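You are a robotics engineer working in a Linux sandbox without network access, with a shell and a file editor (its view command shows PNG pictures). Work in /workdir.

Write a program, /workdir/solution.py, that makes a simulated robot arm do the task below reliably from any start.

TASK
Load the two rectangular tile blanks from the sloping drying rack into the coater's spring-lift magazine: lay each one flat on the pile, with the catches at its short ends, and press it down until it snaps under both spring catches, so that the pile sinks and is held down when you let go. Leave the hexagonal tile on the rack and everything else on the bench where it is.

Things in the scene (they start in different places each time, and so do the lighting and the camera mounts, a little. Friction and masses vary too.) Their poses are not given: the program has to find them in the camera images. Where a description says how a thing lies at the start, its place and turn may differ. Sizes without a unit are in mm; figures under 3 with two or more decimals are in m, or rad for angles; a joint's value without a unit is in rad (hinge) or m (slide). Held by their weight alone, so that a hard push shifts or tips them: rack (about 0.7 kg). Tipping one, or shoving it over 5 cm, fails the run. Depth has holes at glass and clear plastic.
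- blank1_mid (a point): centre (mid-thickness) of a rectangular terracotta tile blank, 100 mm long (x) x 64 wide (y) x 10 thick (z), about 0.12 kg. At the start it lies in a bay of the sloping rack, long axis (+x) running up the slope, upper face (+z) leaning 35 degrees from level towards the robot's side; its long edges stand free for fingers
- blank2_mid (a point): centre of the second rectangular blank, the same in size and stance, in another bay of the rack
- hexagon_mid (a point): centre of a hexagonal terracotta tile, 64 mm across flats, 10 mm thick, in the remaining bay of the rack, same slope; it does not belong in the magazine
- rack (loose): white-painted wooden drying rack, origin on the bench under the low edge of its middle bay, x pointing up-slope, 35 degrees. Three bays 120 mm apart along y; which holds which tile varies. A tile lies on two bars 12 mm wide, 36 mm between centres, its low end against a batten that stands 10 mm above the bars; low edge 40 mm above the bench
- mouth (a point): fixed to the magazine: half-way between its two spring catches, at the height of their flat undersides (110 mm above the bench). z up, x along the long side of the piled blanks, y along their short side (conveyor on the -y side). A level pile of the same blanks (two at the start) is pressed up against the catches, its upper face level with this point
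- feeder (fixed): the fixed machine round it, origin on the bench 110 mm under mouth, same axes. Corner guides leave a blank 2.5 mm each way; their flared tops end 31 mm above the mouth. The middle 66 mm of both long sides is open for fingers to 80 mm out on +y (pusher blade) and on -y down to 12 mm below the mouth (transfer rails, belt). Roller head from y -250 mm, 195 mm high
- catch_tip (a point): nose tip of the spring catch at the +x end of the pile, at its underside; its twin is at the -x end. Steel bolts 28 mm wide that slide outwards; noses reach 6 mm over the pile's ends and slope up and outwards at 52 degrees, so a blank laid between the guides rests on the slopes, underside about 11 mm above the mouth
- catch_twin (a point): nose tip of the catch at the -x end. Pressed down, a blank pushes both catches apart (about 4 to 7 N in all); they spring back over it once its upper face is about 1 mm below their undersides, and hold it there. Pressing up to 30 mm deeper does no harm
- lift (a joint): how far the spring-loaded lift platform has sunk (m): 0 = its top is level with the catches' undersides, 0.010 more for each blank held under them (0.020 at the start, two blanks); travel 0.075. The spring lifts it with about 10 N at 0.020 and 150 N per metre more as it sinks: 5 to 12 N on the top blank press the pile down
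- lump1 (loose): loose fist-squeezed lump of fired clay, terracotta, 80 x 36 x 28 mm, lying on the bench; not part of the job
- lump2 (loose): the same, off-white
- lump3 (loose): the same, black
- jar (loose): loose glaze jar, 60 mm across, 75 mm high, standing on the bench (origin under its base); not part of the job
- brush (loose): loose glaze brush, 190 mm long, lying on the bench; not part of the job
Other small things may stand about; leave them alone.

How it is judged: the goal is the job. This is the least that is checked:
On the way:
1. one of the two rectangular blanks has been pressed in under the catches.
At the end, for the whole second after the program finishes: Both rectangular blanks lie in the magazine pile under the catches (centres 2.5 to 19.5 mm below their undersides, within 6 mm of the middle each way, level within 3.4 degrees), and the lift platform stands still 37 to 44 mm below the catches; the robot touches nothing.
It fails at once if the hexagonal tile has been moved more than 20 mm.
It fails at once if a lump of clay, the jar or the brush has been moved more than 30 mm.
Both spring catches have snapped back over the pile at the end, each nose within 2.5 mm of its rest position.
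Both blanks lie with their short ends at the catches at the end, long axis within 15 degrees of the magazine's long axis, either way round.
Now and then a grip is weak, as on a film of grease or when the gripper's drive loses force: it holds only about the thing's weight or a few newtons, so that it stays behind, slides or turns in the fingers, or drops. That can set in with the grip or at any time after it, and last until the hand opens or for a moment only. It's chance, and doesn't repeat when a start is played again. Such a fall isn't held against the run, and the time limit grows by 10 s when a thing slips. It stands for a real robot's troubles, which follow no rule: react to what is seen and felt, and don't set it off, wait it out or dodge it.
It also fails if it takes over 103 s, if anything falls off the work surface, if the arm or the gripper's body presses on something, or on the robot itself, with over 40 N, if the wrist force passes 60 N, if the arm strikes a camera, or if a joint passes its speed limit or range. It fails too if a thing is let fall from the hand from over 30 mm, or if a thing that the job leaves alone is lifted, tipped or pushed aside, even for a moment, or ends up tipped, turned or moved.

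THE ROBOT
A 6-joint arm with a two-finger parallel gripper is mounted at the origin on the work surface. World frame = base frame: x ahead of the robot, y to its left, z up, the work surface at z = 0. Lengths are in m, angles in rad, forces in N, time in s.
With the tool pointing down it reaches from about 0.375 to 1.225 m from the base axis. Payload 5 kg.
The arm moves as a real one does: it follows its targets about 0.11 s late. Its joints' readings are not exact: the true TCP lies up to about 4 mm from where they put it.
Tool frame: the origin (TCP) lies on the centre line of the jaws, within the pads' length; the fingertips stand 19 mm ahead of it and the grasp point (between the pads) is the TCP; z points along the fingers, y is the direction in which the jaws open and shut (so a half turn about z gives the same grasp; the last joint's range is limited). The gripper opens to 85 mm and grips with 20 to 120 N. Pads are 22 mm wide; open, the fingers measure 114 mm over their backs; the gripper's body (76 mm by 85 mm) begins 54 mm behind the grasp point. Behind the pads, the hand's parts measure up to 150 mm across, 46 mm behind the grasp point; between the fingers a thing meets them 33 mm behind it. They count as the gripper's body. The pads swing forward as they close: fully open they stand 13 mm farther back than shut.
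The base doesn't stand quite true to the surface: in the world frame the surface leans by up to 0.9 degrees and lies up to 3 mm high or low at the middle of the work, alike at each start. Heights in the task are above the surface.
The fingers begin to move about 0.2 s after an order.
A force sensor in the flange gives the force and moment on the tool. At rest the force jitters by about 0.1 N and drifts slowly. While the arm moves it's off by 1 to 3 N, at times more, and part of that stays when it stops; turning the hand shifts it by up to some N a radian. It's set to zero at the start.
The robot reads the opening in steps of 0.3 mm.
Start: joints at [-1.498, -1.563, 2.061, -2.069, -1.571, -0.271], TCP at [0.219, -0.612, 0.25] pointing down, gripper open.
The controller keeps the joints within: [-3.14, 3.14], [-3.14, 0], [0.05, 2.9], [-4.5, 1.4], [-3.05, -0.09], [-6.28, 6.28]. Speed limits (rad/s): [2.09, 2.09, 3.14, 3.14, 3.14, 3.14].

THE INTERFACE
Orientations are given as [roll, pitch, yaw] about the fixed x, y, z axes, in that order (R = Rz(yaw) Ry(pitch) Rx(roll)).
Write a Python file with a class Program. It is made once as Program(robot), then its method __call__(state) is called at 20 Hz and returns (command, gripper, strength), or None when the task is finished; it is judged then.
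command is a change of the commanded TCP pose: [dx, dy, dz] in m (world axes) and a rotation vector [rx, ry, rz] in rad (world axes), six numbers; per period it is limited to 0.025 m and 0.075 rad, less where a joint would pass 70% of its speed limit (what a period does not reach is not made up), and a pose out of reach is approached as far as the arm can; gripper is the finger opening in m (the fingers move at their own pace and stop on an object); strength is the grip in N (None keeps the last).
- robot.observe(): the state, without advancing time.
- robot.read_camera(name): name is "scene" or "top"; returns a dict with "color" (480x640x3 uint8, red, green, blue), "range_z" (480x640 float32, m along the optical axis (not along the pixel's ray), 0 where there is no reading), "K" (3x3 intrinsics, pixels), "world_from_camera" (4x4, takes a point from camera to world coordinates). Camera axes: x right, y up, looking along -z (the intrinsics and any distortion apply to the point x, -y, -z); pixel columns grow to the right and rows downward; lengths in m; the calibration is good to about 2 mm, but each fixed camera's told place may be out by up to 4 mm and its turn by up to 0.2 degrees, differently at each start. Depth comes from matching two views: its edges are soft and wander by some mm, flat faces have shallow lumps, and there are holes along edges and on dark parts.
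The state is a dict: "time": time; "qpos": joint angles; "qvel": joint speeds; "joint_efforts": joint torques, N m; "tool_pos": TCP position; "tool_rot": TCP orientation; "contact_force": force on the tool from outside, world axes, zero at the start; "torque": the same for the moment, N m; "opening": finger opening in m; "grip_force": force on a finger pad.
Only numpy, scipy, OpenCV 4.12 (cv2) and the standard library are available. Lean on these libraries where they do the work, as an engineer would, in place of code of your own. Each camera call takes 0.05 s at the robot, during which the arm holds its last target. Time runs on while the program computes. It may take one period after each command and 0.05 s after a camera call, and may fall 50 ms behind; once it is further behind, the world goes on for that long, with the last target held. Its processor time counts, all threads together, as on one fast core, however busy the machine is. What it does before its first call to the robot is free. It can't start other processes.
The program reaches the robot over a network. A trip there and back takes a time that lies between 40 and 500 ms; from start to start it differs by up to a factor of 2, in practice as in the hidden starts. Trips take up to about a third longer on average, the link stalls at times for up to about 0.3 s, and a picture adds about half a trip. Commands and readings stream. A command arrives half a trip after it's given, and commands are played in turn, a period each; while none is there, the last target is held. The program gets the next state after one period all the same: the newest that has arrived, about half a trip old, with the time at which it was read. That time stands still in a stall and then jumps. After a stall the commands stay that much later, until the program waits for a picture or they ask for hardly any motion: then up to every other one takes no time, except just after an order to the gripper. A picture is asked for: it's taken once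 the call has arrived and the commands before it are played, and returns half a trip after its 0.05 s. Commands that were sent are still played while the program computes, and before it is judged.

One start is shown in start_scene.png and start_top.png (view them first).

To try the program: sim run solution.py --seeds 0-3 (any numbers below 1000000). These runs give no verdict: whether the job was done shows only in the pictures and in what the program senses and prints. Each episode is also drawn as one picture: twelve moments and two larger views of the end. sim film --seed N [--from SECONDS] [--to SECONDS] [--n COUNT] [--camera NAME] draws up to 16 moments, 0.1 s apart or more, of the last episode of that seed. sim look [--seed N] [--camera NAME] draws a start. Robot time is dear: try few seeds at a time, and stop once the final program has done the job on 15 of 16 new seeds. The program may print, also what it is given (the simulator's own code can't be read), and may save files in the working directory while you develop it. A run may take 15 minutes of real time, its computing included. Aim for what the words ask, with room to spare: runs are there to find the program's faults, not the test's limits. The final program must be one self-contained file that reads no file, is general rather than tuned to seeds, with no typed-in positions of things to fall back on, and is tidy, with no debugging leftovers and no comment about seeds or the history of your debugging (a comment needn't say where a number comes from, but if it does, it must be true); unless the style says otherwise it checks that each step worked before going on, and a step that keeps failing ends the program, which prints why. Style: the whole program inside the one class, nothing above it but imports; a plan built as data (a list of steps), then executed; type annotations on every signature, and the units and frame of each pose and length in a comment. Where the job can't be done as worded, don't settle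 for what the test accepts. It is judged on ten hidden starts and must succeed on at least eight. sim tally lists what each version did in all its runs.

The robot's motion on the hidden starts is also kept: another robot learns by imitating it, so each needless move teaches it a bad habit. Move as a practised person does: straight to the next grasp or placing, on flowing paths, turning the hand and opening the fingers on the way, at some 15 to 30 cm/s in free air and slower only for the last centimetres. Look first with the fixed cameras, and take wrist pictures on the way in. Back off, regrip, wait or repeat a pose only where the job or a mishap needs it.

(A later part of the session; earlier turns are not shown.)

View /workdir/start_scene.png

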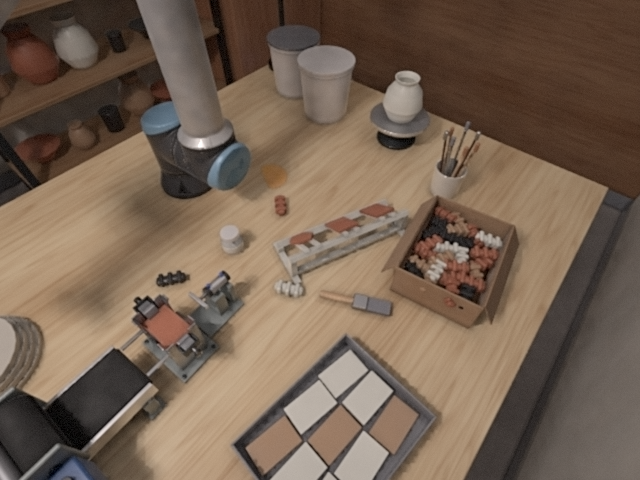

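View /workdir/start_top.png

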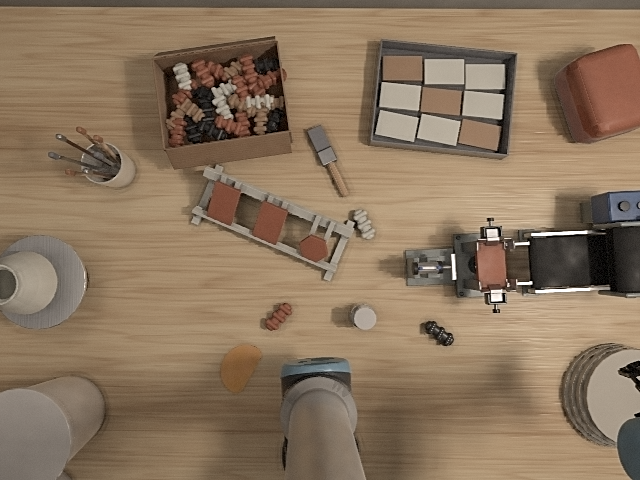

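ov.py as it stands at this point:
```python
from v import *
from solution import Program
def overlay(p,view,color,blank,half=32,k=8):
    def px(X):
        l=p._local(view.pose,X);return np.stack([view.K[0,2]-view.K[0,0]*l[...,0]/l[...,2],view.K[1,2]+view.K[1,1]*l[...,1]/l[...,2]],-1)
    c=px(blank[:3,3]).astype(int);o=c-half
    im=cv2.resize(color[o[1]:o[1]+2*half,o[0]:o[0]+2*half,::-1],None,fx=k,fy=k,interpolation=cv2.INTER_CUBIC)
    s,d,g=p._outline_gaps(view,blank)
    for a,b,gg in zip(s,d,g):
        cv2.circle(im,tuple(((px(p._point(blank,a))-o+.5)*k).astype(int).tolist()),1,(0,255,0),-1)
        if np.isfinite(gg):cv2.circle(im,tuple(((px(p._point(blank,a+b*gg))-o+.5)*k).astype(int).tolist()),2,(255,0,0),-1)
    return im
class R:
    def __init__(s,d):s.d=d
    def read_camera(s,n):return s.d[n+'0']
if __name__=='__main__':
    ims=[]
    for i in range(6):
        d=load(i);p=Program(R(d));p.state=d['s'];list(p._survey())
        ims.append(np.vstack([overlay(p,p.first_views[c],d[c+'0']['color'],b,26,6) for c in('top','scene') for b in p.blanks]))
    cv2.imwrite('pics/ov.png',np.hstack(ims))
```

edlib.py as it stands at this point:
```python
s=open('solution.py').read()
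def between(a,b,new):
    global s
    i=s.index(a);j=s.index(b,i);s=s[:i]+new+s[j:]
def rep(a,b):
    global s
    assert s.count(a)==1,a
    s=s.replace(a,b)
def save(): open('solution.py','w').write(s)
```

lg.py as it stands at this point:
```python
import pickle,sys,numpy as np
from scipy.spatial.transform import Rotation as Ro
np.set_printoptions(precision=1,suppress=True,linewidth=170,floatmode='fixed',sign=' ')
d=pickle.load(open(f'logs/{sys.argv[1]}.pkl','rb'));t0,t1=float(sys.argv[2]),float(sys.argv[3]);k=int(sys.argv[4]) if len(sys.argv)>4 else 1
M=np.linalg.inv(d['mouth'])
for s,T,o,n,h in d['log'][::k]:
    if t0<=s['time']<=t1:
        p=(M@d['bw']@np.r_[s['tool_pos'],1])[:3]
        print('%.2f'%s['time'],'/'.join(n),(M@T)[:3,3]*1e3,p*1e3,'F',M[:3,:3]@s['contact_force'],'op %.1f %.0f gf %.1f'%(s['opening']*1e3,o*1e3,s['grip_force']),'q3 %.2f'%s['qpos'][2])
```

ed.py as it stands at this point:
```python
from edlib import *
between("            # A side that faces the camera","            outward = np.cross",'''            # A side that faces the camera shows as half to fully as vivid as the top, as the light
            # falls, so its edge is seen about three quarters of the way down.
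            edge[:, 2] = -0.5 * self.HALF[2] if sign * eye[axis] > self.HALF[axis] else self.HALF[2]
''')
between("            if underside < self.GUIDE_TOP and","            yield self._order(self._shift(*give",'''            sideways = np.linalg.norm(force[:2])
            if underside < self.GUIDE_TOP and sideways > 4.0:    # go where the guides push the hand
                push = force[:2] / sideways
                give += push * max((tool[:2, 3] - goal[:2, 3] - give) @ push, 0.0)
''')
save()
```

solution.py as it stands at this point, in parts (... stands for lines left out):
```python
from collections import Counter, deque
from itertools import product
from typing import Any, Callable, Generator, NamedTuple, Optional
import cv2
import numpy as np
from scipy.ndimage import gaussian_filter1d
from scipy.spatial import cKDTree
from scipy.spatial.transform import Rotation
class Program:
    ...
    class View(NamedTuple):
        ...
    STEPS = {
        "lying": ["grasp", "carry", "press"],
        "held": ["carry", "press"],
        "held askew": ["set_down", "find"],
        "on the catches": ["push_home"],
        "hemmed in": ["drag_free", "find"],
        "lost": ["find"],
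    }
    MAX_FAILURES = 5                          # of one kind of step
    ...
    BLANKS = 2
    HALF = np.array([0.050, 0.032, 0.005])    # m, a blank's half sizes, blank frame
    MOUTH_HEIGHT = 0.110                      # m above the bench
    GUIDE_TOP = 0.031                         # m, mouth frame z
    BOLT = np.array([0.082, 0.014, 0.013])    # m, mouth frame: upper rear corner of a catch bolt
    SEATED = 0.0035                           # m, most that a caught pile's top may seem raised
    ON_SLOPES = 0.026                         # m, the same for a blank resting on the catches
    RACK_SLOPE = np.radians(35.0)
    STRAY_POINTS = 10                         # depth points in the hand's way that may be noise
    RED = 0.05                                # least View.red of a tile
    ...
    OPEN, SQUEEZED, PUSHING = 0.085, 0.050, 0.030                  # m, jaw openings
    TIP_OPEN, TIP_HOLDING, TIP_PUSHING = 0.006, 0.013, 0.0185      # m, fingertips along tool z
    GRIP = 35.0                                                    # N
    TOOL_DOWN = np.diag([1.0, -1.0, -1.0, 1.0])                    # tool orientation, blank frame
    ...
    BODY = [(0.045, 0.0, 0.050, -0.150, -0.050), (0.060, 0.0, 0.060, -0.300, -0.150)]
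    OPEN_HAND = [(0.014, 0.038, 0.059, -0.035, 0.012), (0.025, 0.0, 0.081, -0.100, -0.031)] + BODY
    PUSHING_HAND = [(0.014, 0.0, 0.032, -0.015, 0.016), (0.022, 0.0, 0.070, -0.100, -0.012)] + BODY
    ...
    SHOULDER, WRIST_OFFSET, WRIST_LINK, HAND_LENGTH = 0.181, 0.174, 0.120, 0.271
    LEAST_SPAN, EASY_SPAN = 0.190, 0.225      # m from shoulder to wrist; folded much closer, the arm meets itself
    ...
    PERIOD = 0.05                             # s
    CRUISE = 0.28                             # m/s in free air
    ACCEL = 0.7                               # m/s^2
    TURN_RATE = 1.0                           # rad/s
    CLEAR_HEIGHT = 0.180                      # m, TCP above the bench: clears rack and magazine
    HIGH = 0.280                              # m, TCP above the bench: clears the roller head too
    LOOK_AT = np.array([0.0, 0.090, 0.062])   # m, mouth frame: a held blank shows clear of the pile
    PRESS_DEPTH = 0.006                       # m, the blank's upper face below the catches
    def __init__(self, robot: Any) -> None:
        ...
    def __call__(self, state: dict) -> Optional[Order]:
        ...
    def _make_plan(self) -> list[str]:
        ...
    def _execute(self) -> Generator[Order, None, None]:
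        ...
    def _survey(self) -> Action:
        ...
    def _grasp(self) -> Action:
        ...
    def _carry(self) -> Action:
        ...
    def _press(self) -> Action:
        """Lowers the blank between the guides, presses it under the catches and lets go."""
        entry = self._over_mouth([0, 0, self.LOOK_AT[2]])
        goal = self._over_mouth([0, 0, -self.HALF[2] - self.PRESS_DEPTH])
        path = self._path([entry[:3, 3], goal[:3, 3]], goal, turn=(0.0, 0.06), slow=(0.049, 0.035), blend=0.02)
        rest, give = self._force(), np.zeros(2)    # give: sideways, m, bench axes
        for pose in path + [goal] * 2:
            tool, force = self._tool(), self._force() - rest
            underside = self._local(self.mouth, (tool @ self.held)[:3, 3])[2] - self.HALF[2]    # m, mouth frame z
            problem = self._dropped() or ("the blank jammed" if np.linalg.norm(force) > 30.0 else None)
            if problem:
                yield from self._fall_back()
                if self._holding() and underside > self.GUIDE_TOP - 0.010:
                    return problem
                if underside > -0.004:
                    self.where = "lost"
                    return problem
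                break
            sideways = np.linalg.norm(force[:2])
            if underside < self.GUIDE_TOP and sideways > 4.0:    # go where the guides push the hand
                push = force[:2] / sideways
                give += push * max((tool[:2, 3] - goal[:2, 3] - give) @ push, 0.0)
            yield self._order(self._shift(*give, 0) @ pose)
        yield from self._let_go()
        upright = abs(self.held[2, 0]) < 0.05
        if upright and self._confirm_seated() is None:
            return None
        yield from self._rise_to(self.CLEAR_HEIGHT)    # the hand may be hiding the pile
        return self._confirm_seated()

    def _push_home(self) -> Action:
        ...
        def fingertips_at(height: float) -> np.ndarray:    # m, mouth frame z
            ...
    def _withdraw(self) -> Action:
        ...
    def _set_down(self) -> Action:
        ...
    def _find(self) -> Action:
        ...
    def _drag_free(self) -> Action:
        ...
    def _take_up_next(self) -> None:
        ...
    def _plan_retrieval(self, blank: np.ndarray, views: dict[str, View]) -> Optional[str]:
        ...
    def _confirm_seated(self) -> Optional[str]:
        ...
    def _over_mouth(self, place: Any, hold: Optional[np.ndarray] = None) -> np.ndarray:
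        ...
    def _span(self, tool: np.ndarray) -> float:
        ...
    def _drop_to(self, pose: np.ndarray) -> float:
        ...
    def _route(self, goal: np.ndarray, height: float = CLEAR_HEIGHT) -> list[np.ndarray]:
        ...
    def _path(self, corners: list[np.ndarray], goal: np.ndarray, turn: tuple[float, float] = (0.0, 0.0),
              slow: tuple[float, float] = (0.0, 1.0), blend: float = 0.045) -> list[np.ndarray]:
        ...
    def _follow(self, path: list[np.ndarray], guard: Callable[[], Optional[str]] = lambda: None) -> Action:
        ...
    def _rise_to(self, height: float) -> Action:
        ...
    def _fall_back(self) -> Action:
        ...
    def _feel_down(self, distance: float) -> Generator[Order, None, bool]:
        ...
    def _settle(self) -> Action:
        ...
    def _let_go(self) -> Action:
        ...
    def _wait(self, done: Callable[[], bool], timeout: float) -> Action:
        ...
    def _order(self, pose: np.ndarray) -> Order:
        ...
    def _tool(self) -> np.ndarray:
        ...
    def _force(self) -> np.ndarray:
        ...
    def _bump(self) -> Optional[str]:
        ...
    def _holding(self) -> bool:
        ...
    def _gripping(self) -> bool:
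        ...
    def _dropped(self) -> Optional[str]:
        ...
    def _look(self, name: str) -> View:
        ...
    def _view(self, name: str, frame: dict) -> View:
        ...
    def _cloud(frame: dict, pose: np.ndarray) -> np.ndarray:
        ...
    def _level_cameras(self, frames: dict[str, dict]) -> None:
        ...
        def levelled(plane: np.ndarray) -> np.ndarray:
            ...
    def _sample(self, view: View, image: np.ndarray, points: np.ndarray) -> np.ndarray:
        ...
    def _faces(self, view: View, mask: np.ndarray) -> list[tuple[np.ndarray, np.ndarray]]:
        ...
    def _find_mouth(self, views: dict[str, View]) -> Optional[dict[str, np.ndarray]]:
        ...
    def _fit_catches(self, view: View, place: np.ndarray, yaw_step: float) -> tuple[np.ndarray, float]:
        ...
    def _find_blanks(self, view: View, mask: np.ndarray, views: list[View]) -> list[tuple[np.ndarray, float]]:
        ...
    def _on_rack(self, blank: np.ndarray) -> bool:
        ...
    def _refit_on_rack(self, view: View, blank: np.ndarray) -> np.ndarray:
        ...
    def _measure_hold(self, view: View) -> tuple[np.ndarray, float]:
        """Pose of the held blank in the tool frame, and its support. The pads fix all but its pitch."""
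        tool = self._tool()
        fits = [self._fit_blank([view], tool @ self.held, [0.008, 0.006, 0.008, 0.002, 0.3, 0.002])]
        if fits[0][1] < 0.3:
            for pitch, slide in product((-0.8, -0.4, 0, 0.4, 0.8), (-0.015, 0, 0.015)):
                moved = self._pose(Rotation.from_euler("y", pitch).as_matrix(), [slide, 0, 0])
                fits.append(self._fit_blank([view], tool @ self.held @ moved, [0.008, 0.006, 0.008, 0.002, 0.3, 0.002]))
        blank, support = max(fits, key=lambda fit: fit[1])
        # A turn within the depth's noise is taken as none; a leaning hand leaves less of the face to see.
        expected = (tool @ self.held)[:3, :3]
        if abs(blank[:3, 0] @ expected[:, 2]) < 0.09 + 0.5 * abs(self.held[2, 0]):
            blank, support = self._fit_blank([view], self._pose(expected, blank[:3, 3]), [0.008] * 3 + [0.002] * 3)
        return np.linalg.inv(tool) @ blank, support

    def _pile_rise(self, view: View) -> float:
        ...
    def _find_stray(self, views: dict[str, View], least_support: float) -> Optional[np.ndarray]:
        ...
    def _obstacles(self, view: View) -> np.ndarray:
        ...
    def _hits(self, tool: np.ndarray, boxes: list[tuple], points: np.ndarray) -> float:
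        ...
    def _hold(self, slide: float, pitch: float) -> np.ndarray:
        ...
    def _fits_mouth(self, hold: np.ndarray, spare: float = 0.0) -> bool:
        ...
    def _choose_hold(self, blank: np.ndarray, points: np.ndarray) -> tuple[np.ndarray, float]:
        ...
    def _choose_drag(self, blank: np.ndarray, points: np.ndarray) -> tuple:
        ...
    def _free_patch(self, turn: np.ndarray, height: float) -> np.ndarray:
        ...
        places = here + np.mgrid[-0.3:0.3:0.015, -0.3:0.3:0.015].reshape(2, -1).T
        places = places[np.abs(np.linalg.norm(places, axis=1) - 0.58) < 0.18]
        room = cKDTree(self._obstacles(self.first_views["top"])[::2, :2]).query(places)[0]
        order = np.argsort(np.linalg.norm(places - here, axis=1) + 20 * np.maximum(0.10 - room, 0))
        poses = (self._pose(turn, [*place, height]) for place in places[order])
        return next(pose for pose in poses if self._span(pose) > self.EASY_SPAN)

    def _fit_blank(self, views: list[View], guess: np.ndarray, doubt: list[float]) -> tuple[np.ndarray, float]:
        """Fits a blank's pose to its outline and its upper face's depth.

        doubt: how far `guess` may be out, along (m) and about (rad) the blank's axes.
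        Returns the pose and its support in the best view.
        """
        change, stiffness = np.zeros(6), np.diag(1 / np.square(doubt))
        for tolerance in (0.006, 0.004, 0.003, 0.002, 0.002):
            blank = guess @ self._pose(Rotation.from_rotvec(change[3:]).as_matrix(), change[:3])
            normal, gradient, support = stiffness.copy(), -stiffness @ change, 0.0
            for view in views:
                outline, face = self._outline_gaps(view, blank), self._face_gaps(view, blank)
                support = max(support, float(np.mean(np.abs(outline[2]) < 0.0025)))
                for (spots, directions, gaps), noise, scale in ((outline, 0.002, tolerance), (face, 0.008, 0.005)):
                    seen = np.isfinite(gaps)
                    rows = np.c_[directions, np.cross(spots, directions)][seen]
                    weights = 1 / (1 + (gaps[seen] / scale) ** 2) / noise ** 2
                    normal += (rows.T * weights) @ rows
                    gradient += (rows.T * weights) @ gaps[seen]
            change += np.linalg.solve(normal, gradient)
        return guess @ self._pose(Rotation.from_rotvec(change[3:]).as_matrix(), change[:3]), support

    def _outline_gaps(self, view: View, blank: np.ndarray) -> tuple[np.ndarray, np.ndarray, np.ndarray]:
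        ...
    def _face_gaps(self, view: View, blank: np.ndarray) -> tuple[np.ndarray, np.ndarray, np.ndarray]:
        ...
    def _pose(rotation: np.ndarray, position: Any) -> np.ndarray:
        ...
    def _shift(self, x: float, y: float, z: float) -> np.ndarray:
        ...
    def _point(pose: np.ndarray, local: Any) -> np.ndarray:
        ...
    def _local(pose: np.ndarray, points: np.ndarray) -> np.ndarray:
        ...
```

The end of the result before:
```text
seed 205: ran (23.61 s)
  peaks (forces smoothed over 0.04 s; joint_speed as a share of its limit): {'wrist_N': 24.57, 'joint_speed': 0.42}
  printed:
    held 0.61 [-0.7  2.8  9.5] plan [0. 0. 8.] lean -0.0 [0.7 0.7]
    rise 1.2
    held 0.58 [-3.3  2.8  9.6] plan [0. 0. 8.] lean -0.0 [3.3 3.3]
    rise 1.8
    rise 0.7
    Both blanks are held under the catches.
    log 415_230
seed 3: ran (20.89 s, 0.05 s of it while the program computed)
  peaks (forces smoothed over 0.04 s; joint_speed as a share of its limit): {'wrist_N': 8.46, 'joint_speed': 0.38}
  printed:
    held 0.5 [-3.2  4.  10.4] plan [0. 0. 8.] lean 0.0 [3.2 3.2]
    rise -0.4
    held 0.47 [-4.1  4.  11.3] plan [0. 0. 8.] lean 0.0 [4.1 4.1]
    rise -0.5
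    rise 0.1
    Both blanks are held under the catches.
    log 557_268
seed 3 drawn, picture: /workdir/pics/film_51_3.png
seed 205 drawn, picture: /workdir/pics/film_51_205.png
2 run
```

```bash
cd /workdir; cat > hy.py <<'E'
import sys,glob
from ov import *
np.set_printoptions(precision=1,suppress=True,linewidth=170)
ims=[]
for f in ['logs/415_230.pkl','logs/474_308.pkl','old/404_288.pkl','old/518_298.pkl','old/578_338.pkl','old/548_353.pkl','old/537_276.pkl','old/437_346.pkl','old/527_173.pkl','old/554_329.pkl','logs/557_268.pkl']:
    d=pickle.load(open(f,'rb'))
    class RR:
        def read_camera(s,n): return d['pics'][0 if n=='top' else 1][1]
    p=Program(RR());p.state=d['pics'][1][2];list(p._survey());v=p.first_views['scene']
    print(f,[((p._fit_blank([v],b,[.01]*3+[.002]*3)[0]-b)[:3,3]*1e3) for b in p.blanks],(p.camera_poses['scene']-p.bench_from_world@d['pics'][1][1]['world_from_camera'])[:3,3]*1e3)
    g=np.mgrid[.11:-.11:-.0005,.045:-.045:-.0005];M=p.mouth.copy()
    X=p._point(M,np.stack([g[0],g[1],0*g[0]+.013],-1));col=[]
    for n,i in(('top',0),('scene',1)):
        im=p._sample(p.first_views[n],d['pics'][i][1]['color'][...,::-1].copy(),X);cv2.rectangle(im,(62,56),(118,384),(0,255,0),1);col.append(im)
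    ims.append(np.vstack(col))
cv2.imwrite('pics/hv.png',np.hstack(ims))
E
python3 hy.py
```

View /workdir/pics/hv.png

```text
logs/415_230.pkl [array([ 2.3, -2.2,  0.9]), array([ 2.9, -4.3,  0.8])] [-1.8  2.4 -1.8]
logs/474_308.pkl [array([ 3.4,  0.5, -0. ]), array([ 6.4, -4.4,  4.9])] [ 1.  -0.2 -0.2]
old/404_288.pkl [array([-0.4, -0.9, -0.3]), array([-0.6, -2.7,  0.8])] [-1.1  2.5 -1.1]
old/518_298.pkl [array([ 4.7, -1.4,  2.3]), array([ 4. ,  0.8, -0.4])] [ 0.3 -1.2  1.1]
old/578_338.pkl [array([ 0.4, -0.4, -1.2]), array([ 1. , -1.5,  0.5])] [ 0.6 -1.1 -2.7]
old/548_353.pkl [array([-1.6, -3.8,  2.8]), array([-0.9, -2.5,  1.6])] [-1.5  1.2 -0.8]
old/537_276.pkl [array([ 1.3, -1.3,  1.8]), array([ 1.2, -2.2,  2.4])] [1.3 0.3 2.9]
old/437_346.pkl [array([-1.5, -4. ,  1.8]), array([-4. , -4.3, -0.6])] [-2.1  0.2 -4.8]
old/527_173.pkl [array([-1.8, -2.7,  1.3]), array([-4. , -0.4, -0.5])] [-0.8  1.  -3.7]
old/554_329.pkl [array([-1.1, -2.1, -0.7]), array([-1.1, -2.1, -1.2])] [ 0.8  0.8 -3.5]
logs/557_268.pkl [array([-0.3, -1.1, -0.2]), array([ 0.5, -2. , -1.1])] [ 0.2 -0.5  0.3]
```

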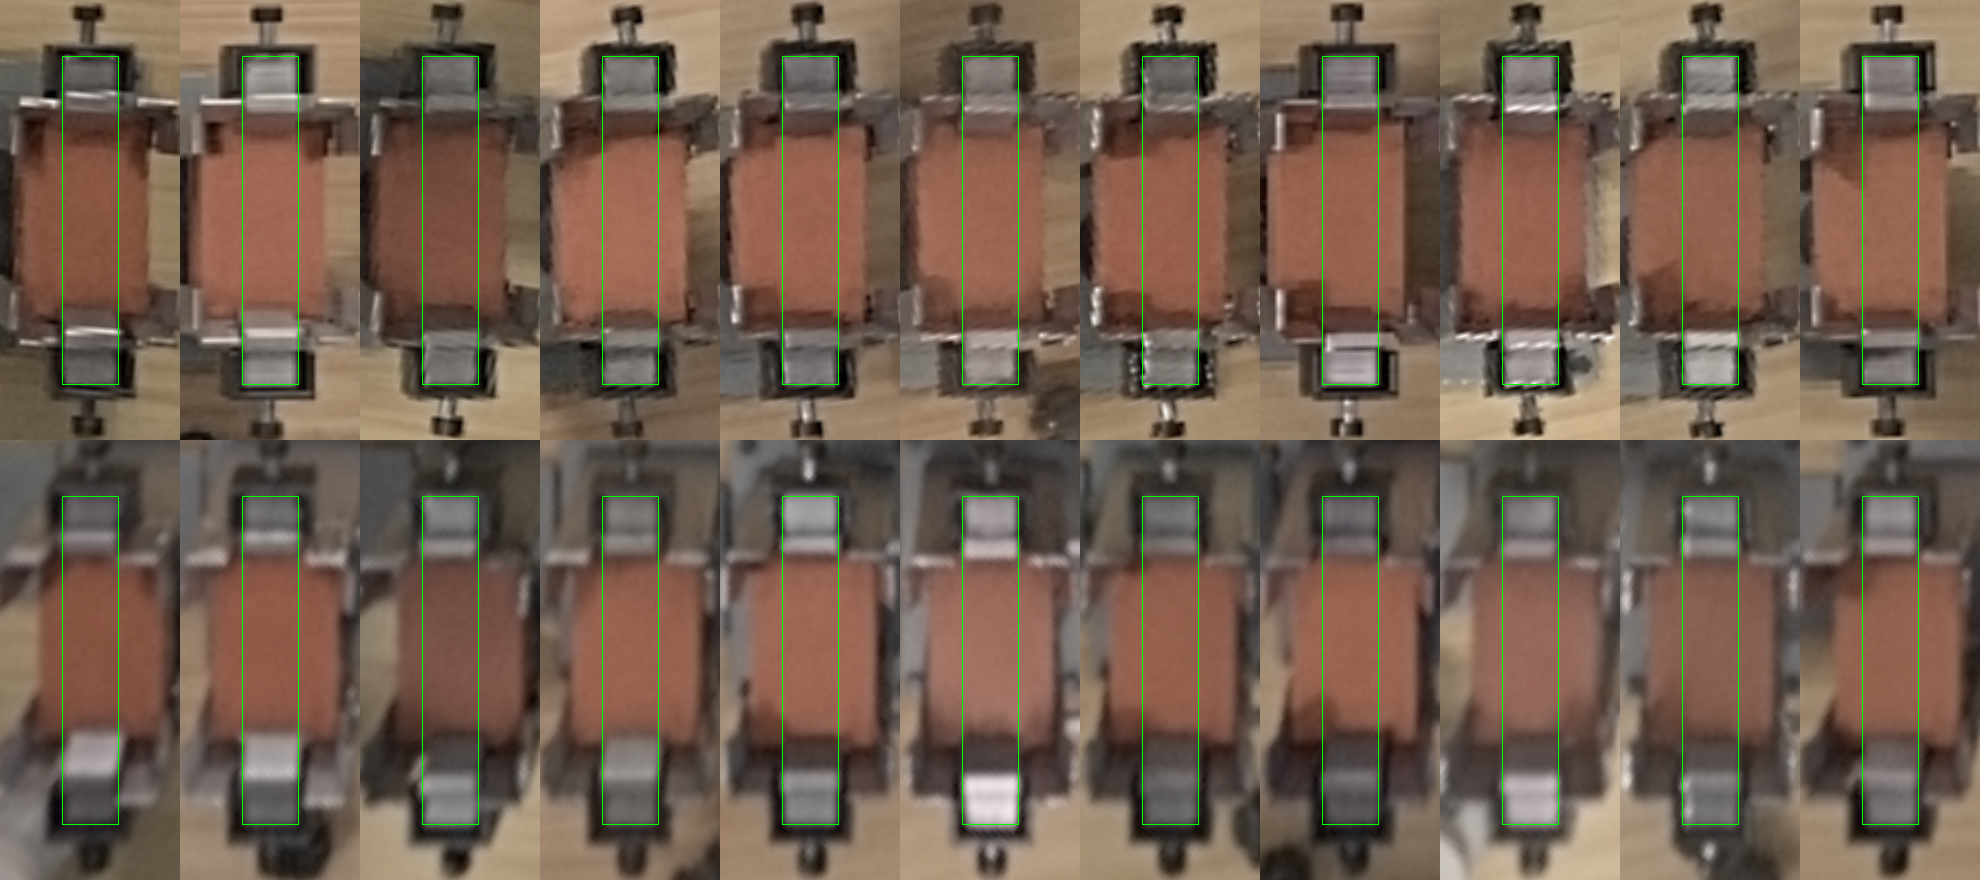

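```bash
cd /workdir; cat > hx.py <<'E'
import sys,glob
from ov import *
np.set_printoptions(precision=1,suppress=True,linewidth=170)
for f in ['logs/415_230.pkl','logs/474_308.pkl','old/518_298.pkl','old/578_338.pkl','old/548_353.pkl','old/537_276.pkl','old/437_346.pkl','old/527_173.pkl','old/554_329.pkl','old/557_268.pkl']:
    d=pickle.load(open(f,'rb'));p=Program(None);p.opening=.05;p.camera_poses=d['cams'];p.bench_from_world=d['bw'];p.mouth=d['mouth'];o=[]
    for n,fr,s,h in d['pics'][2:]:
        p.state=s
        if p._holding() and p._tool()[2,3]>.16 and abs(p._local(p.mouth,p._tool()[:3,3])[1]-.09)<.01:
            p.held=h;hh,su=p._measure_hold(p._view(n,fr));o.append((hh[:3,3]*1e3,round(su,2)))
    print(f,*[x for y in o for x in y])
E
python3 hx.py; cat > ed.py <<'E'
from edlib import *
rep("about three quarters of the way down","most of the way down")
rep("-0.5 * self.HALF[2] if","-0.6 * self.HALF[2] if")
rep("def _fit_blank(self, views: list[View], guess: np.ndarray, doubt: list[float]) -> tuple[np.ndarray, float]:","def _fit_blank(self, views: list[View], guess: np.ndarray, doubt: list[float],\n                   in_hand: bool = False) -> tuple[np.ndarray, float]:")
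rep("        Returns the pose and its support in","        in_hand: the hand covers the far end, so no edge is believed there.\n        Returns the pose and its support in")
rep('''                support = max(support''','''                if in_hand:
                    towards_camera = np.sign(self._local(blank, view.pose[:3, 3])[0])
                    outline[2][outline[0][:, 0] * towards_camera <= -self.HALF[0]] = np.nan
                support = max(support''')
between("        fits = [self._fit_blank([view], tool @ self.held, [0.008","        blank, support = max(fits",'''        doubt = [0.008, 0.006, 0.008, 0.002, 0.3, 0.002]
        fits = [self._fit_blank([view], tool @ self.held, doubt, in_hand=True)]
        if fits[0][1] < 0.3:
            for pitch, slide in product((-0.8, -0.4, 0, 0.4, 0.8), (-0.015, 0, 0.015)):    # rad, m, blank frame
                moved = self._pose(Rotation.from_euler("y", pitch).as_matrix(), [slide, 0, 0])
                fits.append(self._fit_blank([view], tool @ self.held @ moved, doubt, in_hand=True))
''')
rep("            blank, support = self._fit_blank([view], self._pose(expected, blank[:3, 3]), [0.008] * 3 + [0.002] * 3)","            square = self._pose(expected, blank[:3, 3])\n            blank, support = self._fit_blank([view], square, [0.008] * 3 + [0.002] * 3, in_hand=True)")
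save()
E
python3 ed.py; echo; python3 hx.py; python3 lg.py 415_230 8.8 10.3 3| cut -c1-110; python3 lg.py 415_230 19 20.5 3| cut -c1-110
```

```text
logs/415_230.pkl [-0.7  2.8  9.5] 0.61 [-3.3  2.8  9.6] 0.58
logs/474_308.pkl [ 0.4  4.3 10.6] 0.65 [ 0.5  4.5 10.6] 0.64
old/518_298.pkl [-1.3  1.6 10.7] 0.58 [-2.9  1.1 11.3] 0.57
old/578_338.pkl [-5.1  4.6 11.6] 0.57 [-3.9  5.2  9.6] 0.57
old/548_353.pkl [-4.3  2.1  9.2] 0.59 [-7.   2.1  8. ] 0.58
old/537_276.pkl [-3.8  0.4  8.7] 0.59 [-9.   0.5 11.5] 0.55
old/437_346.pkl [0.2 4.6 7.6] 0.5 [-6.4  4.6  6.8] 0.58
old/527_173.pkl [-4.4  3.  12.4] 0.58 [-6.6  3.2  9.1] 0.55
old/554_329.pkl [-2.4  3.4  9.9] 0.61 [-6.2  2.2  9.2] 0.55
old/557_268.pkl [2.4 3.9 9.5] 0.49 [-6.3  3.  13. ] 0.53 [-0.1  5.6 11.1] 0.54

logs/415_230.pkl [-1.2  2.7  9.4] 0.61 [-3.7  2.7  9.6] 0.57
logs/474_308.pkl [-0.1  4.2 10.6] 0.65 [ 0.1  4.4 10.6] 0.64
old/518_298.pkl [-1.6  1.6 10.7] 0.57 [-3.1  1.1 11.3] 0.55
old/578_338.pkl [-5.3  4.5 11.6] 0.51 [-4.2  5.2  9.6] 0.58
old/548_353.pkl [-4.6  2.1  9.2] 0.59 [-7.2  2.1  8. ] 0.58
old/537_276.pkl [-4.2  0.4  8.7] 0.61 [-9.3  0.5 11.5] 0.54
old/437_346.pkl [-0.2  4.5  7.7] 0.5 [-6.7  4.6  6.8] 0.58
old/527_173.pkl [-4.8  3.  12.4] 0.57 [-6.9  3.2  9.1] 0.55
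old/554_329.pkl [-2.6  3.4  9.9] 0.59 [-6.5  2.2  9.2] 0.54
old/557_268.pkl [2.1 3.8 9.5] 0.47 [-6.9  2.8 13.1] 0.41 [-0.3  5.6 11.1] 0.54
8.88 _press [  0.7   2.8  24.6] [  0.7   2.9  37.9] F [ 2.4  2.3  1.5] op 62.6 50 gf 38.6 q3 2.45
9.05 _press [  1.5   2.9  19.4] [  1.5   2.3  32.8] F [ 10.5   1.9   7.9] op 62.6 50 gf 39.2 q3 2.45
9.21 _press [  1.6   2.9  14.1] [  1.6   2.2  27.4] F [ 9.2  2.2  7.7] op 62.6 50 gf 39.9 q3 2.46
9.32 _press [ 1.7  2.9  8.9] [  1.8   2.3  23.3] F [  8.7   3.7  14.5] op 62.6 50 gf 41.0 q3 2.46
9.49 _press [ 2.6  3.1  3.6] [  3.0   1.6  18.3] F [ 13.5   5.5  21.3] op 62.6 50 gf 42.1 q3 2.47
9.64 _press [ 3.2  3.1 -0.6] [  3.1   1.6  13.0] F [ 14.6   1.3  13.9] op 62.6 50 gf 42.0 q3 2.47
9.81 _press [ 4.0  2.9 -1.5] [ 3.5  1.9  6.9] F [ 5.9 -0.5 12.4] op 62.6 50 gf 41.9 q3 2.48
9.96 _press/_let_go/_wait [ 4.0  2.9 -1.5] [ 3.8  2.3  1.7] F [ 2.4  0.5  9.1] op 62.6 85 gf 41.6 q3 2.48
10.11 _press/_let_go/_wait [ 4.0  2.9 -1.5] [ 4.1  2.3 -0.6] F [-0.5  1.2  9.0] op 62.6 85 gf 41.5 q3 2.48
10.26 _press/_let_go/_wait [ 4.0  2.9 -1.5] [ 4.4  2.3 -0.9] F [-0.1  1.9  9.4] op 62.6 85 gf 41.6 q3 2.48
19.08 _press [  3.3   2.8  26.6] [  3.2   2.9  38.3] F [-0.0  2.3 -0.7] op 62.6 50 gf 38.5 q3 2.44
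19.23 _press [  3.3   2.8  21.3] [  3.3   2.9  33.1] F [ 2.8  2.9  1.3] op 62.6 50 gf 38.7 q3 2.45
19.37 _press [  3.9   2.9  16.1] [  3.9   2.4  29.1] F [ 10.3   2.9   7.2] op 62.6 50 gf 39.3 q3 2.45
19.51 _press [  4.0   2.9  10.8] [  4.0   2.4  24.1] F [ 10.9   2.4   4.1] op 62.6 50 gf 39.5 q3 2.46
19.68 _press [ 4.2  2.8  5.6] [  4.1   2.4  17.9] F [ 1.0  2.4  7.6] op 62.6 50 gf 39.9 q3 2.46
19.82 _press [ 4.2  2.8  0.6] [  4.2   2.5  12.8] F [-2.5  3.0  8.3] op 62.6 50 gf 39.8 q3 2.47
19.95 _press [ 4.2  2.8 -1.4] [ 4.3  2.5  8.4] F [-2.0  2.1  9.2] op 62.6 50 gf 39.9 q3 2.47
20.13 _press/_let_go/_wait [ 4.2  2.8 -1.4] [ 4.4  2.5  2.3] F [-1.6  2.4  7.7] op 62.6 85 gf 39.9 q3 2.48
20.28 _press/_let_go/_wait [ 4.2  2.8 -1.4] [ 4.4  2.5 -0.6] F [-1.8  2.2  7.9] op 62.6 85 gf 39.9 q3 2.48
20.41 _press/_let_go/_wait [ 4.2  2.8 -1.4] [ 4.4  2.5 -1.0] F [-2.3  2.8  8.4] op 62.6 85 gf 39.9 q3 2.48
```

```bash
cd /workdir; cat > ed.py <<'E'
from edlib import *
rep("- give) @ push, 0.0)","- give) @ push, 0.0003)")
rep("    # go where the guides push the hand","    # give way to the guides, at 6 mm/s or more")
save()
E
python3 ed.py; awk 'length>120' solution.py; sim run solution.py --seeds 205,207 | grep -v drawn;  sim run solution.py --seeds 300-307 | grep -v drawn
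```

```text
seed 205: ran (23.61 s)
  peaks (forces smoothed over 0.04 s; joint_speed as a share of its limit): {'wrist_N': 22.14, 'joint_speed': 0.42}
  printed:
    Both blanks are held under the catches.
seed 207: ran (23.71 s)
  peaks (forces smoothed over 0.04 s; joint_speed as a share of its limit): {'wrist_N': 8.71, 'joint_speed': 0.36}
  printed:
    Both blanks are held under the catches.
2 run
seed 300: ran (22.99 s)
  peaks (forces smoothed over 0.04 s; joint_speed as a share of its limit): {'wrist_N': 8.45, 'joint_speed': 0.38}
  printed:
    Both blanks are held under the catches.
seed 301: ran (24.5 s, 0.06 s of it while the program computed)
  peaks (forces smoothed over 0.04 s; joint_speed as a share of its limit): {'wrist_N': 8.34, 'joint_speed': 0.29}
  printed:
    Both blanks are held under the catches.
seed 302: ran (21.64 s, 0.07 s of it while the program computed)
  peaks (forces smoothed over 0.04 s; joint_speed as a share of its limit): {'wrist_N': 8.93, 'joint_speed': 0.41}
  printed:
    Both blanks are held under the catches.
seed 303: ran (26.81 s, 0.21 s of it while the program computed)
  peaks (forces smoothed over 0.04 s; joint_speed as a share of its limit): {'wrist_N': 15.98, 'joint_speed': 0.41}
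  printed:
    15.5 s, carry: the blank has left the fingers
    Both blanks are held under the catches.
seed 304: ran (22.2 s, 0.07 s of it while the program computed)
  peaks (forces smoothed over 0.04 s; joint_speed as a share of its limit): {'wrist_N': 8.68, 'joint_speed': 0.31}
  printed:
    Both blanks are held under the catches.
seed 305: ran (22.45 s)
  peaks (forces smoothed over 0.04 s; joint_speed as a share of its limit): {'wrist_N': 9.76, 'joint_speed': 0.34}
  printed:
    Both blanks are held under the catches.
seed 306: ran (24.1 s, 0.06 s of it while the program computed)
  peaks (forces smoothed over 0.04 s; joint_speed as a share of its limit): {'wrist_N': 8.13, 'joint_speed': 0.29}
  printed:
    Both blanks are held under the catches.
seed 307: ran (26.26 s, 0.06 s of it while the program computed)
  peaks (forces smoothed over 0.04 s; joint_speed as a share of its limit): {'wrist_N': 7.68, 'joint_speed': 0.4}
  printed:
    Both blanks are held under the catches.
8 run
```

```bash
cd /workdir; sim run solution.py --seeds 308-315 | grep -v drawn; sim film --seed 303 --from 14.4 --to 20.4 --n 16; python3 - <<'E'
import cv2,numpy as np,glob
im=[cv2.imread(glob.glob(f'pics/film_*_{s}.png')[0])[675:,600:][130:400,80:460] for s in range(300,316)]
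cv2.imwrite('pics/ends.png',cv2.resize(np.vstack([np.hstack(im[i:i+4]) for i in range(0,16,4)]),None,fx=1.3,fy=1.3,interpolation=cv2.INTER_CUBIC))
E
sim tally | tail -25; ls -t pics | head -3
```

View /workdir/pics/ends.png

```text
seed 308: ran (22.51 s, 0.07 s of it while the program computed)
  peaks (forces smoothed over 0.04 s; joint_speed as a share of its limit): {'wrist_N': 8.54, 'joint_speed': 0.4}
  printed:
    Both blanks are held under the catches.
seed 309: ran (21.83 s, 0.05 s of it while the program computed)
  peaks (forces smoothed over 0.04 s; joint_speed as a share of its limit): {'wrist_N': 10.64, 'joint_speed': 0.42}
  printed:
    Both blanks are held under the catches.
seed 310: ran (24.5 s, 0.05 s of it while the program computed)
  peaks (forces smoothed over 0.04 s; joint_speed as a share of its limit): {'wrist_N': 8.48, 'joint_speed': 0.3}
  printed:
    Both blanks are held under the catches.
seed 311: ran (23.26 s, 0.06 s of it while the program computed)
  peaks (forces smoothed over 0.04 s; joint_speed as a share of its limit): {'wrist_N': 8.06, 'joint_speed': 0.36}
  printed:
    Both blanks are held under the catches.
seed 312: ran (23.05 s)
  peaks (forces smoothed over 0.04 s; joint_speed as a share of its limit): {'wrist_N': 9.19, 'joint_speed': 0.46}
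  printed:
    Both blanks are held under the catches.
seed 313: ran (22.99 s, 0.07 s of it while the program computed)
  peaks (forces smoothed over 0.04 s; joint_speed as a share of its limit): {'wrist_N': 9.61, 'joint_speed': 0.33}
  printed:
    Both blanks are held under the catches.
seed 314: ran (22.59 s, 0.1 s of it while the program computed)
  peaks (forces smoothed over 0.04 s; joint_speed as a share of its limit): {'wrist_N': 9.02, 'joint_speed': 0.35}
  printed:
    Both blanks are held under the catches.
seed 315: ran (22.84 s, 0.08 s of it while the program computed)
  peaks (forces smoothed over 0.04 s; joint_speed as a share of its limit): {'wrist_N': 8.7, 'joint_speed': 0.37}
  printed:
    Both blanks are held under the catches.
8 run
picture: /workdir/pics/part_2_303.png
versions 1-3: 13 runs
version 4, devi.py: 4 runs, on seeds 0-3; peak wrist force 44 N, highest fall 120 mm, largest shift of a thing to be left alone 20 mm
version 5, devi.py: 4 runs, on seeds 1,3-5; peak wrist force 68 N, highest fall 126 mm, largest shift of a thing to be left alone 20 mm
version 6, devi.py: 4 runs, on seeds 4-7; peak wrist force 36 N, highest fall 126 mm, largest shift of a thing to be left alone 20 mm
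version 7, devi.py: 2 runs, on seeds 2,5; peak wrist force 10 N, highest fall 5 mm, largest shift of a thing to be left alone 20 mm
version 8, devi.py: 1 runs, on seeds 7; peak wrist force 43 N, highest fall 113 mm, largest shift of a thing to be left alone 20 mm
version 9, solution.py: 8 runs, on seeds 100-107; peak wrist force 10 N, highest fall 0 mm, largest shift of a thing to be left alone 20 mm
version 10, dev.py: 1 runs, on seeds 106; peak wrist force 12 N, highest fall 0 mm, largest shift of a thing to be left alone 20 mm
version 11, devl.py: 2 runs, on seeds 3,5; peak wrist force 24 N, highest fall 0 mm, largest shift of a thing to be left alone 20 mm
version 12, solution.py: 8 runs, on seeds 200-207; peak wrist force 25 N, highest fall 5 mm, largest shift of a thing to be left alone 20 mm
version 13, dev.py: 2 runs, on seeds 205,207; peak wrist force 25 N, highest fall 4 mm, largest shift of a thing to be left alone 20 mm
version 14, dev.py: 2 runs, on seeds 3,205; peak wrist force 25 N, highest fall 2 mm, largest shift of a thing to be left alone 20 mm
version 15, solution.py as it stands: 18 runs, on seeds 205,207,300-315; peak wrist force 22 N, highest fall 1 mm, largest shift of a thing to be left alone 20 mm
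ends.png
part_2_303.png
film_69_315.png
```

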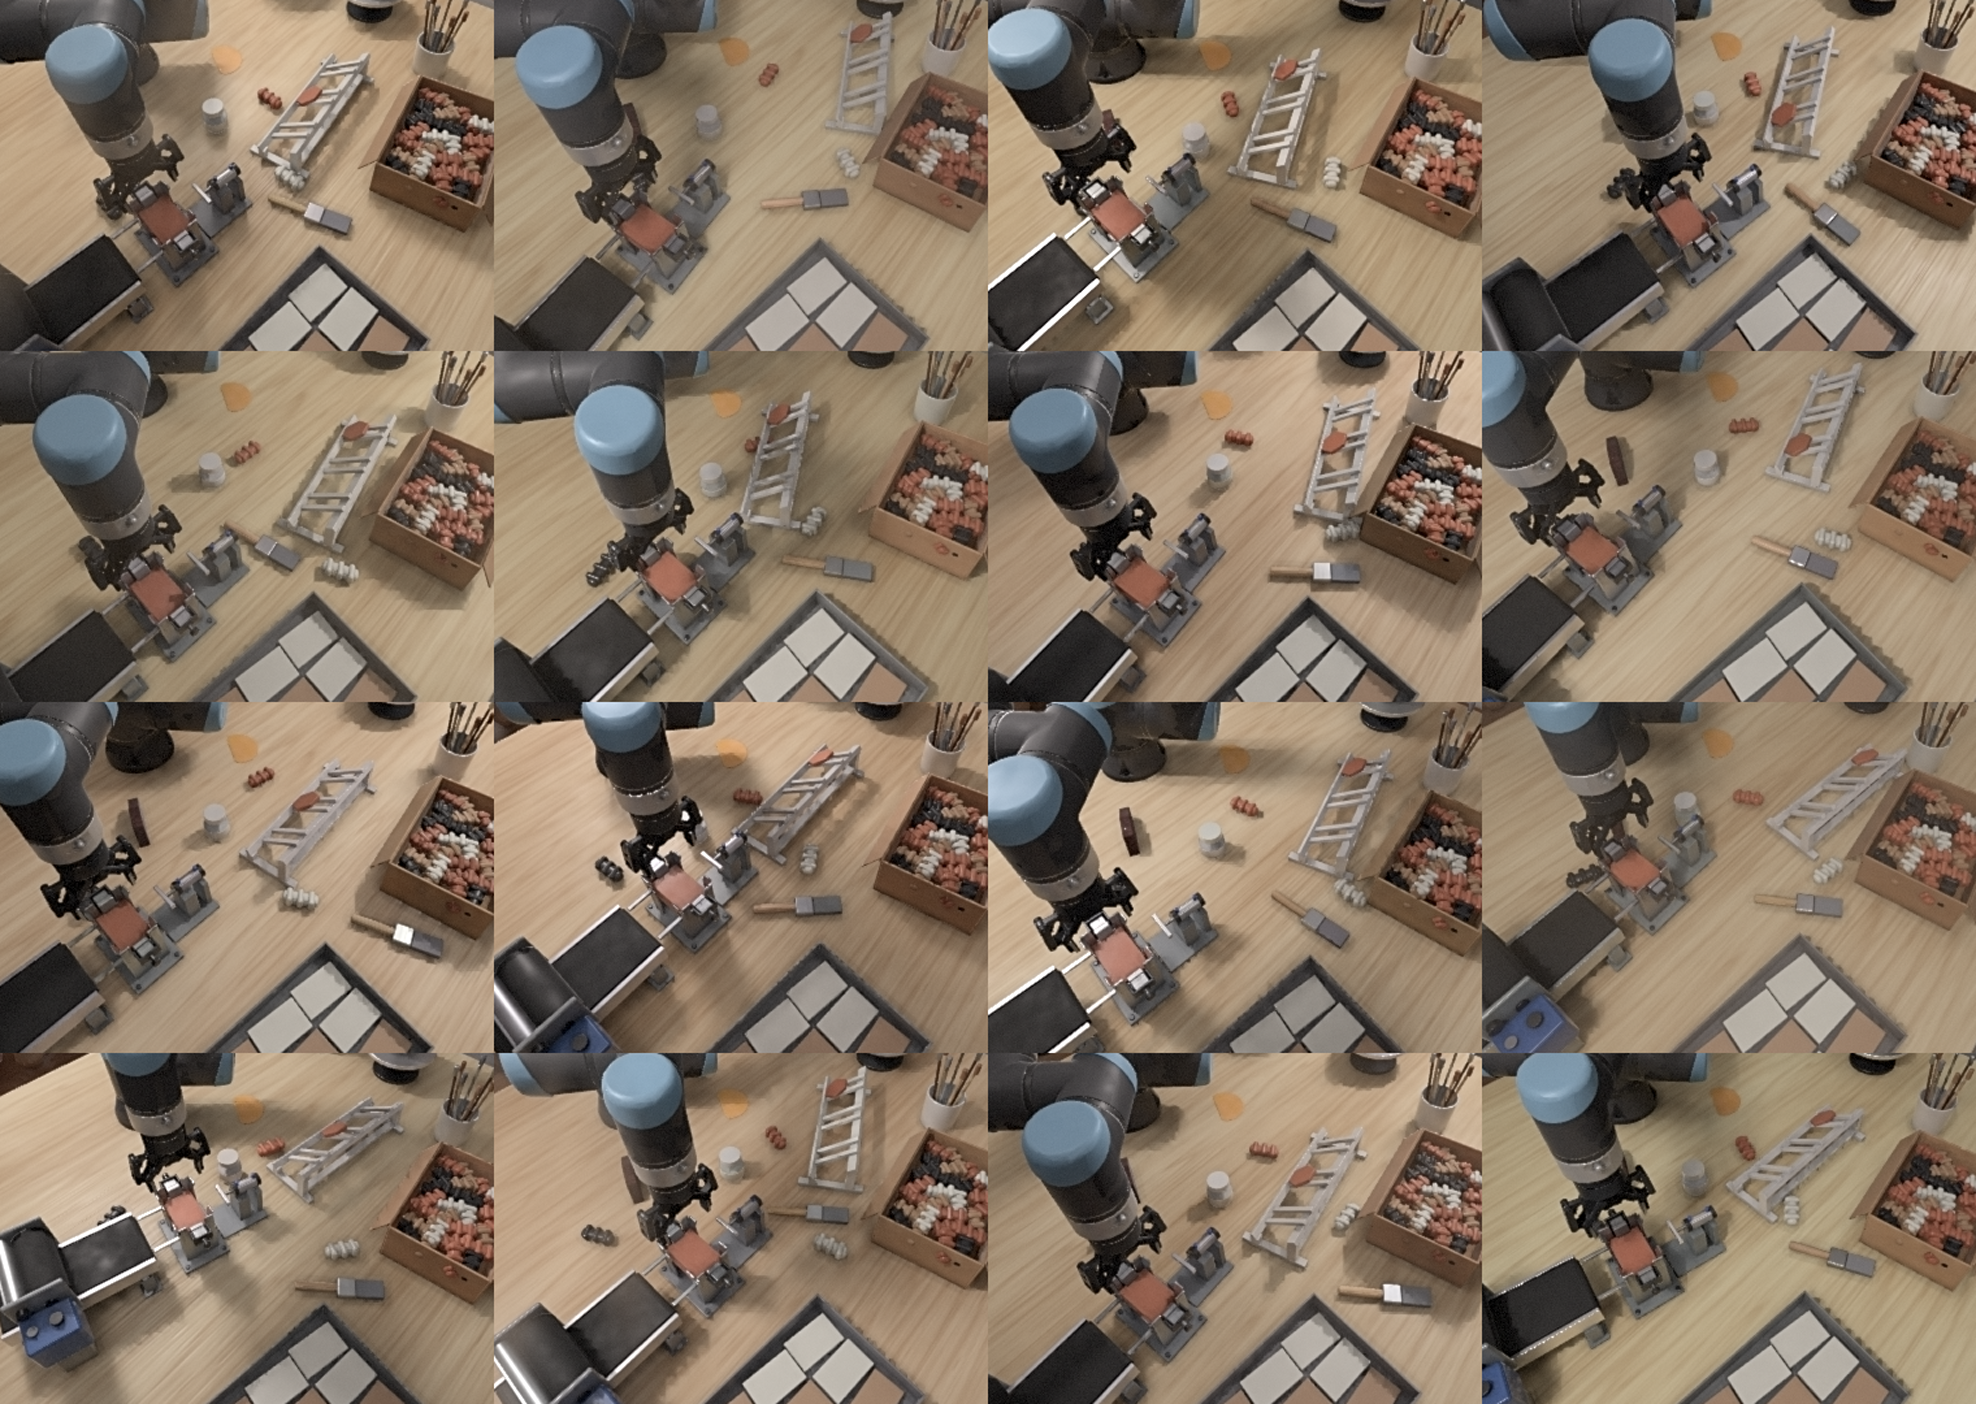

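```bash
cd /workdir; (cat solution.py; cat <<'E'

_B = Program
class Program(_B):
    def _make_plan(self):
        return _B._make_plan(self)[:3] + ["withdraw"] if self.first_views else ["survey"]
E
) > one.py; sim run one.py --seeds 302 | grep -v drawn; sim tally | tail -2; python3 - <<'E'
import pickle,cv2,numpy as np
o=[]
for f in('logs/557_268.pkl','logs/415_230.pkl'):
    sc=[p[1]['color'] for p in pickle.load(open(f,'rb'))['pics'] if p[0]=='scene']
    o.append(np.clip(cv2.absdiff(cv2.blur(sc[0],(2,2)),cv2.blur(sc[-1],(2,2))).astype(int)*4,0,255).astype('u1'))
cv2.imwrite('pics/diff.png',np.hstack(o))
E
grep -n "print\|open(\|seed" solution.py; wc -l solution.py
```

View /workdir/pics/diff.png

View /workdir/pics/part_2_303.png

```text
seed 302: ran (12.51 s)
  peaks (forces smoothed over 0.04 s; joint_speed as a share of its limit): {'wrist_N': 8.81, 'joint_speed': 0.35}
  printed:
    Both blanks are held under the catches.
1 run
version 15, solution.py as it stands: 18 runs, on seeds 205,207,300-315; peak wrist force 22 N, highest fall 1 mm, largest shift of a thing to be left alone 20 mm
version 16, one.py: 1 runs, on seeds 302; peak wrist force 9 N, highest fall 0 mm, largest shift of a thing to be left alone 10 mm
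120:                print(f"{self.state['time']:.1f} s, {step}: {problem}")
123:                    print(f"Giving up: '{step}' keeps failing.")
127:        print("Both blanks are held under the catches.")
897 solution.py
```

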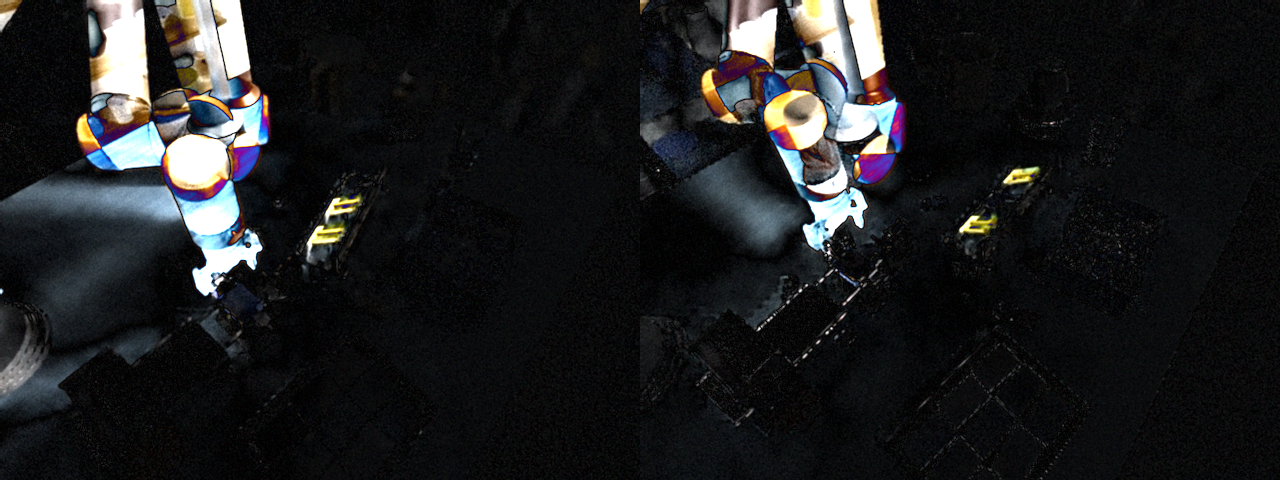

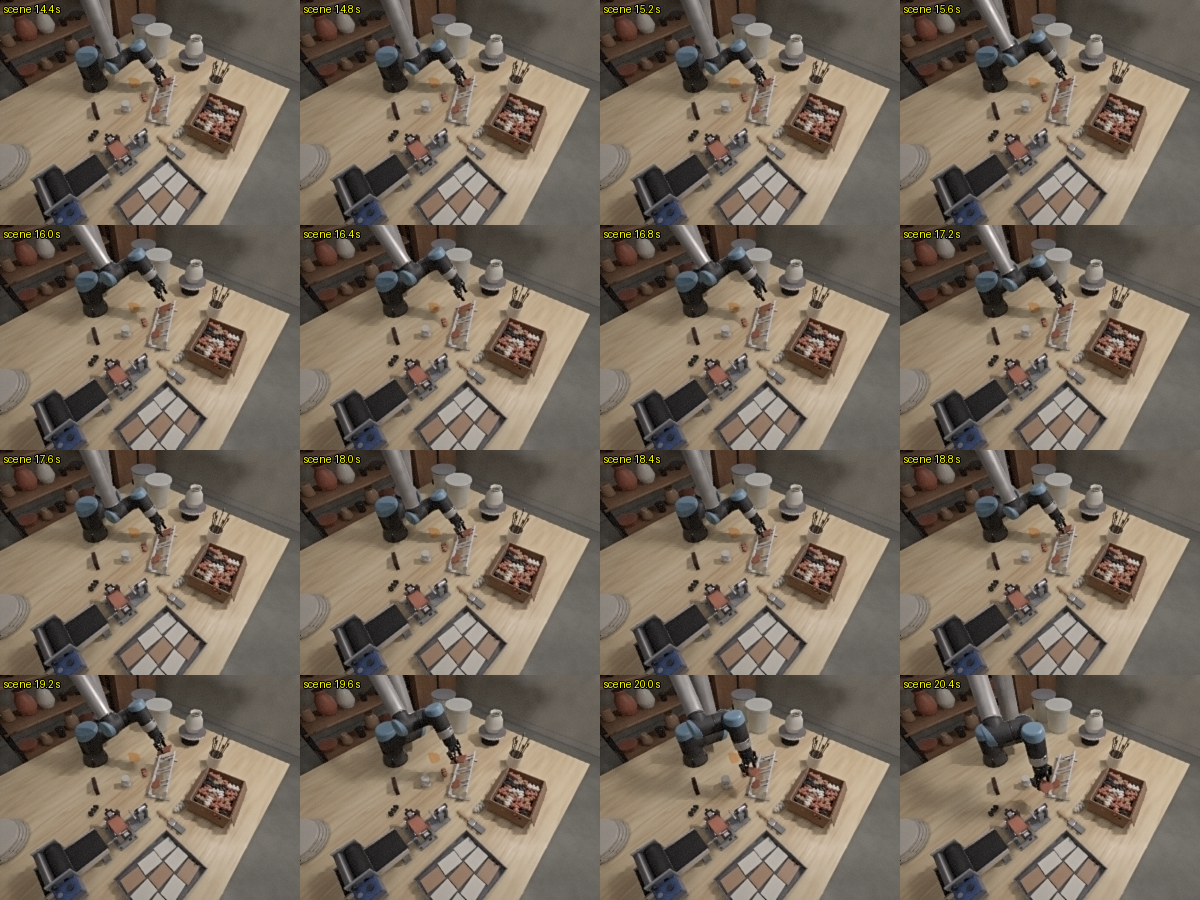

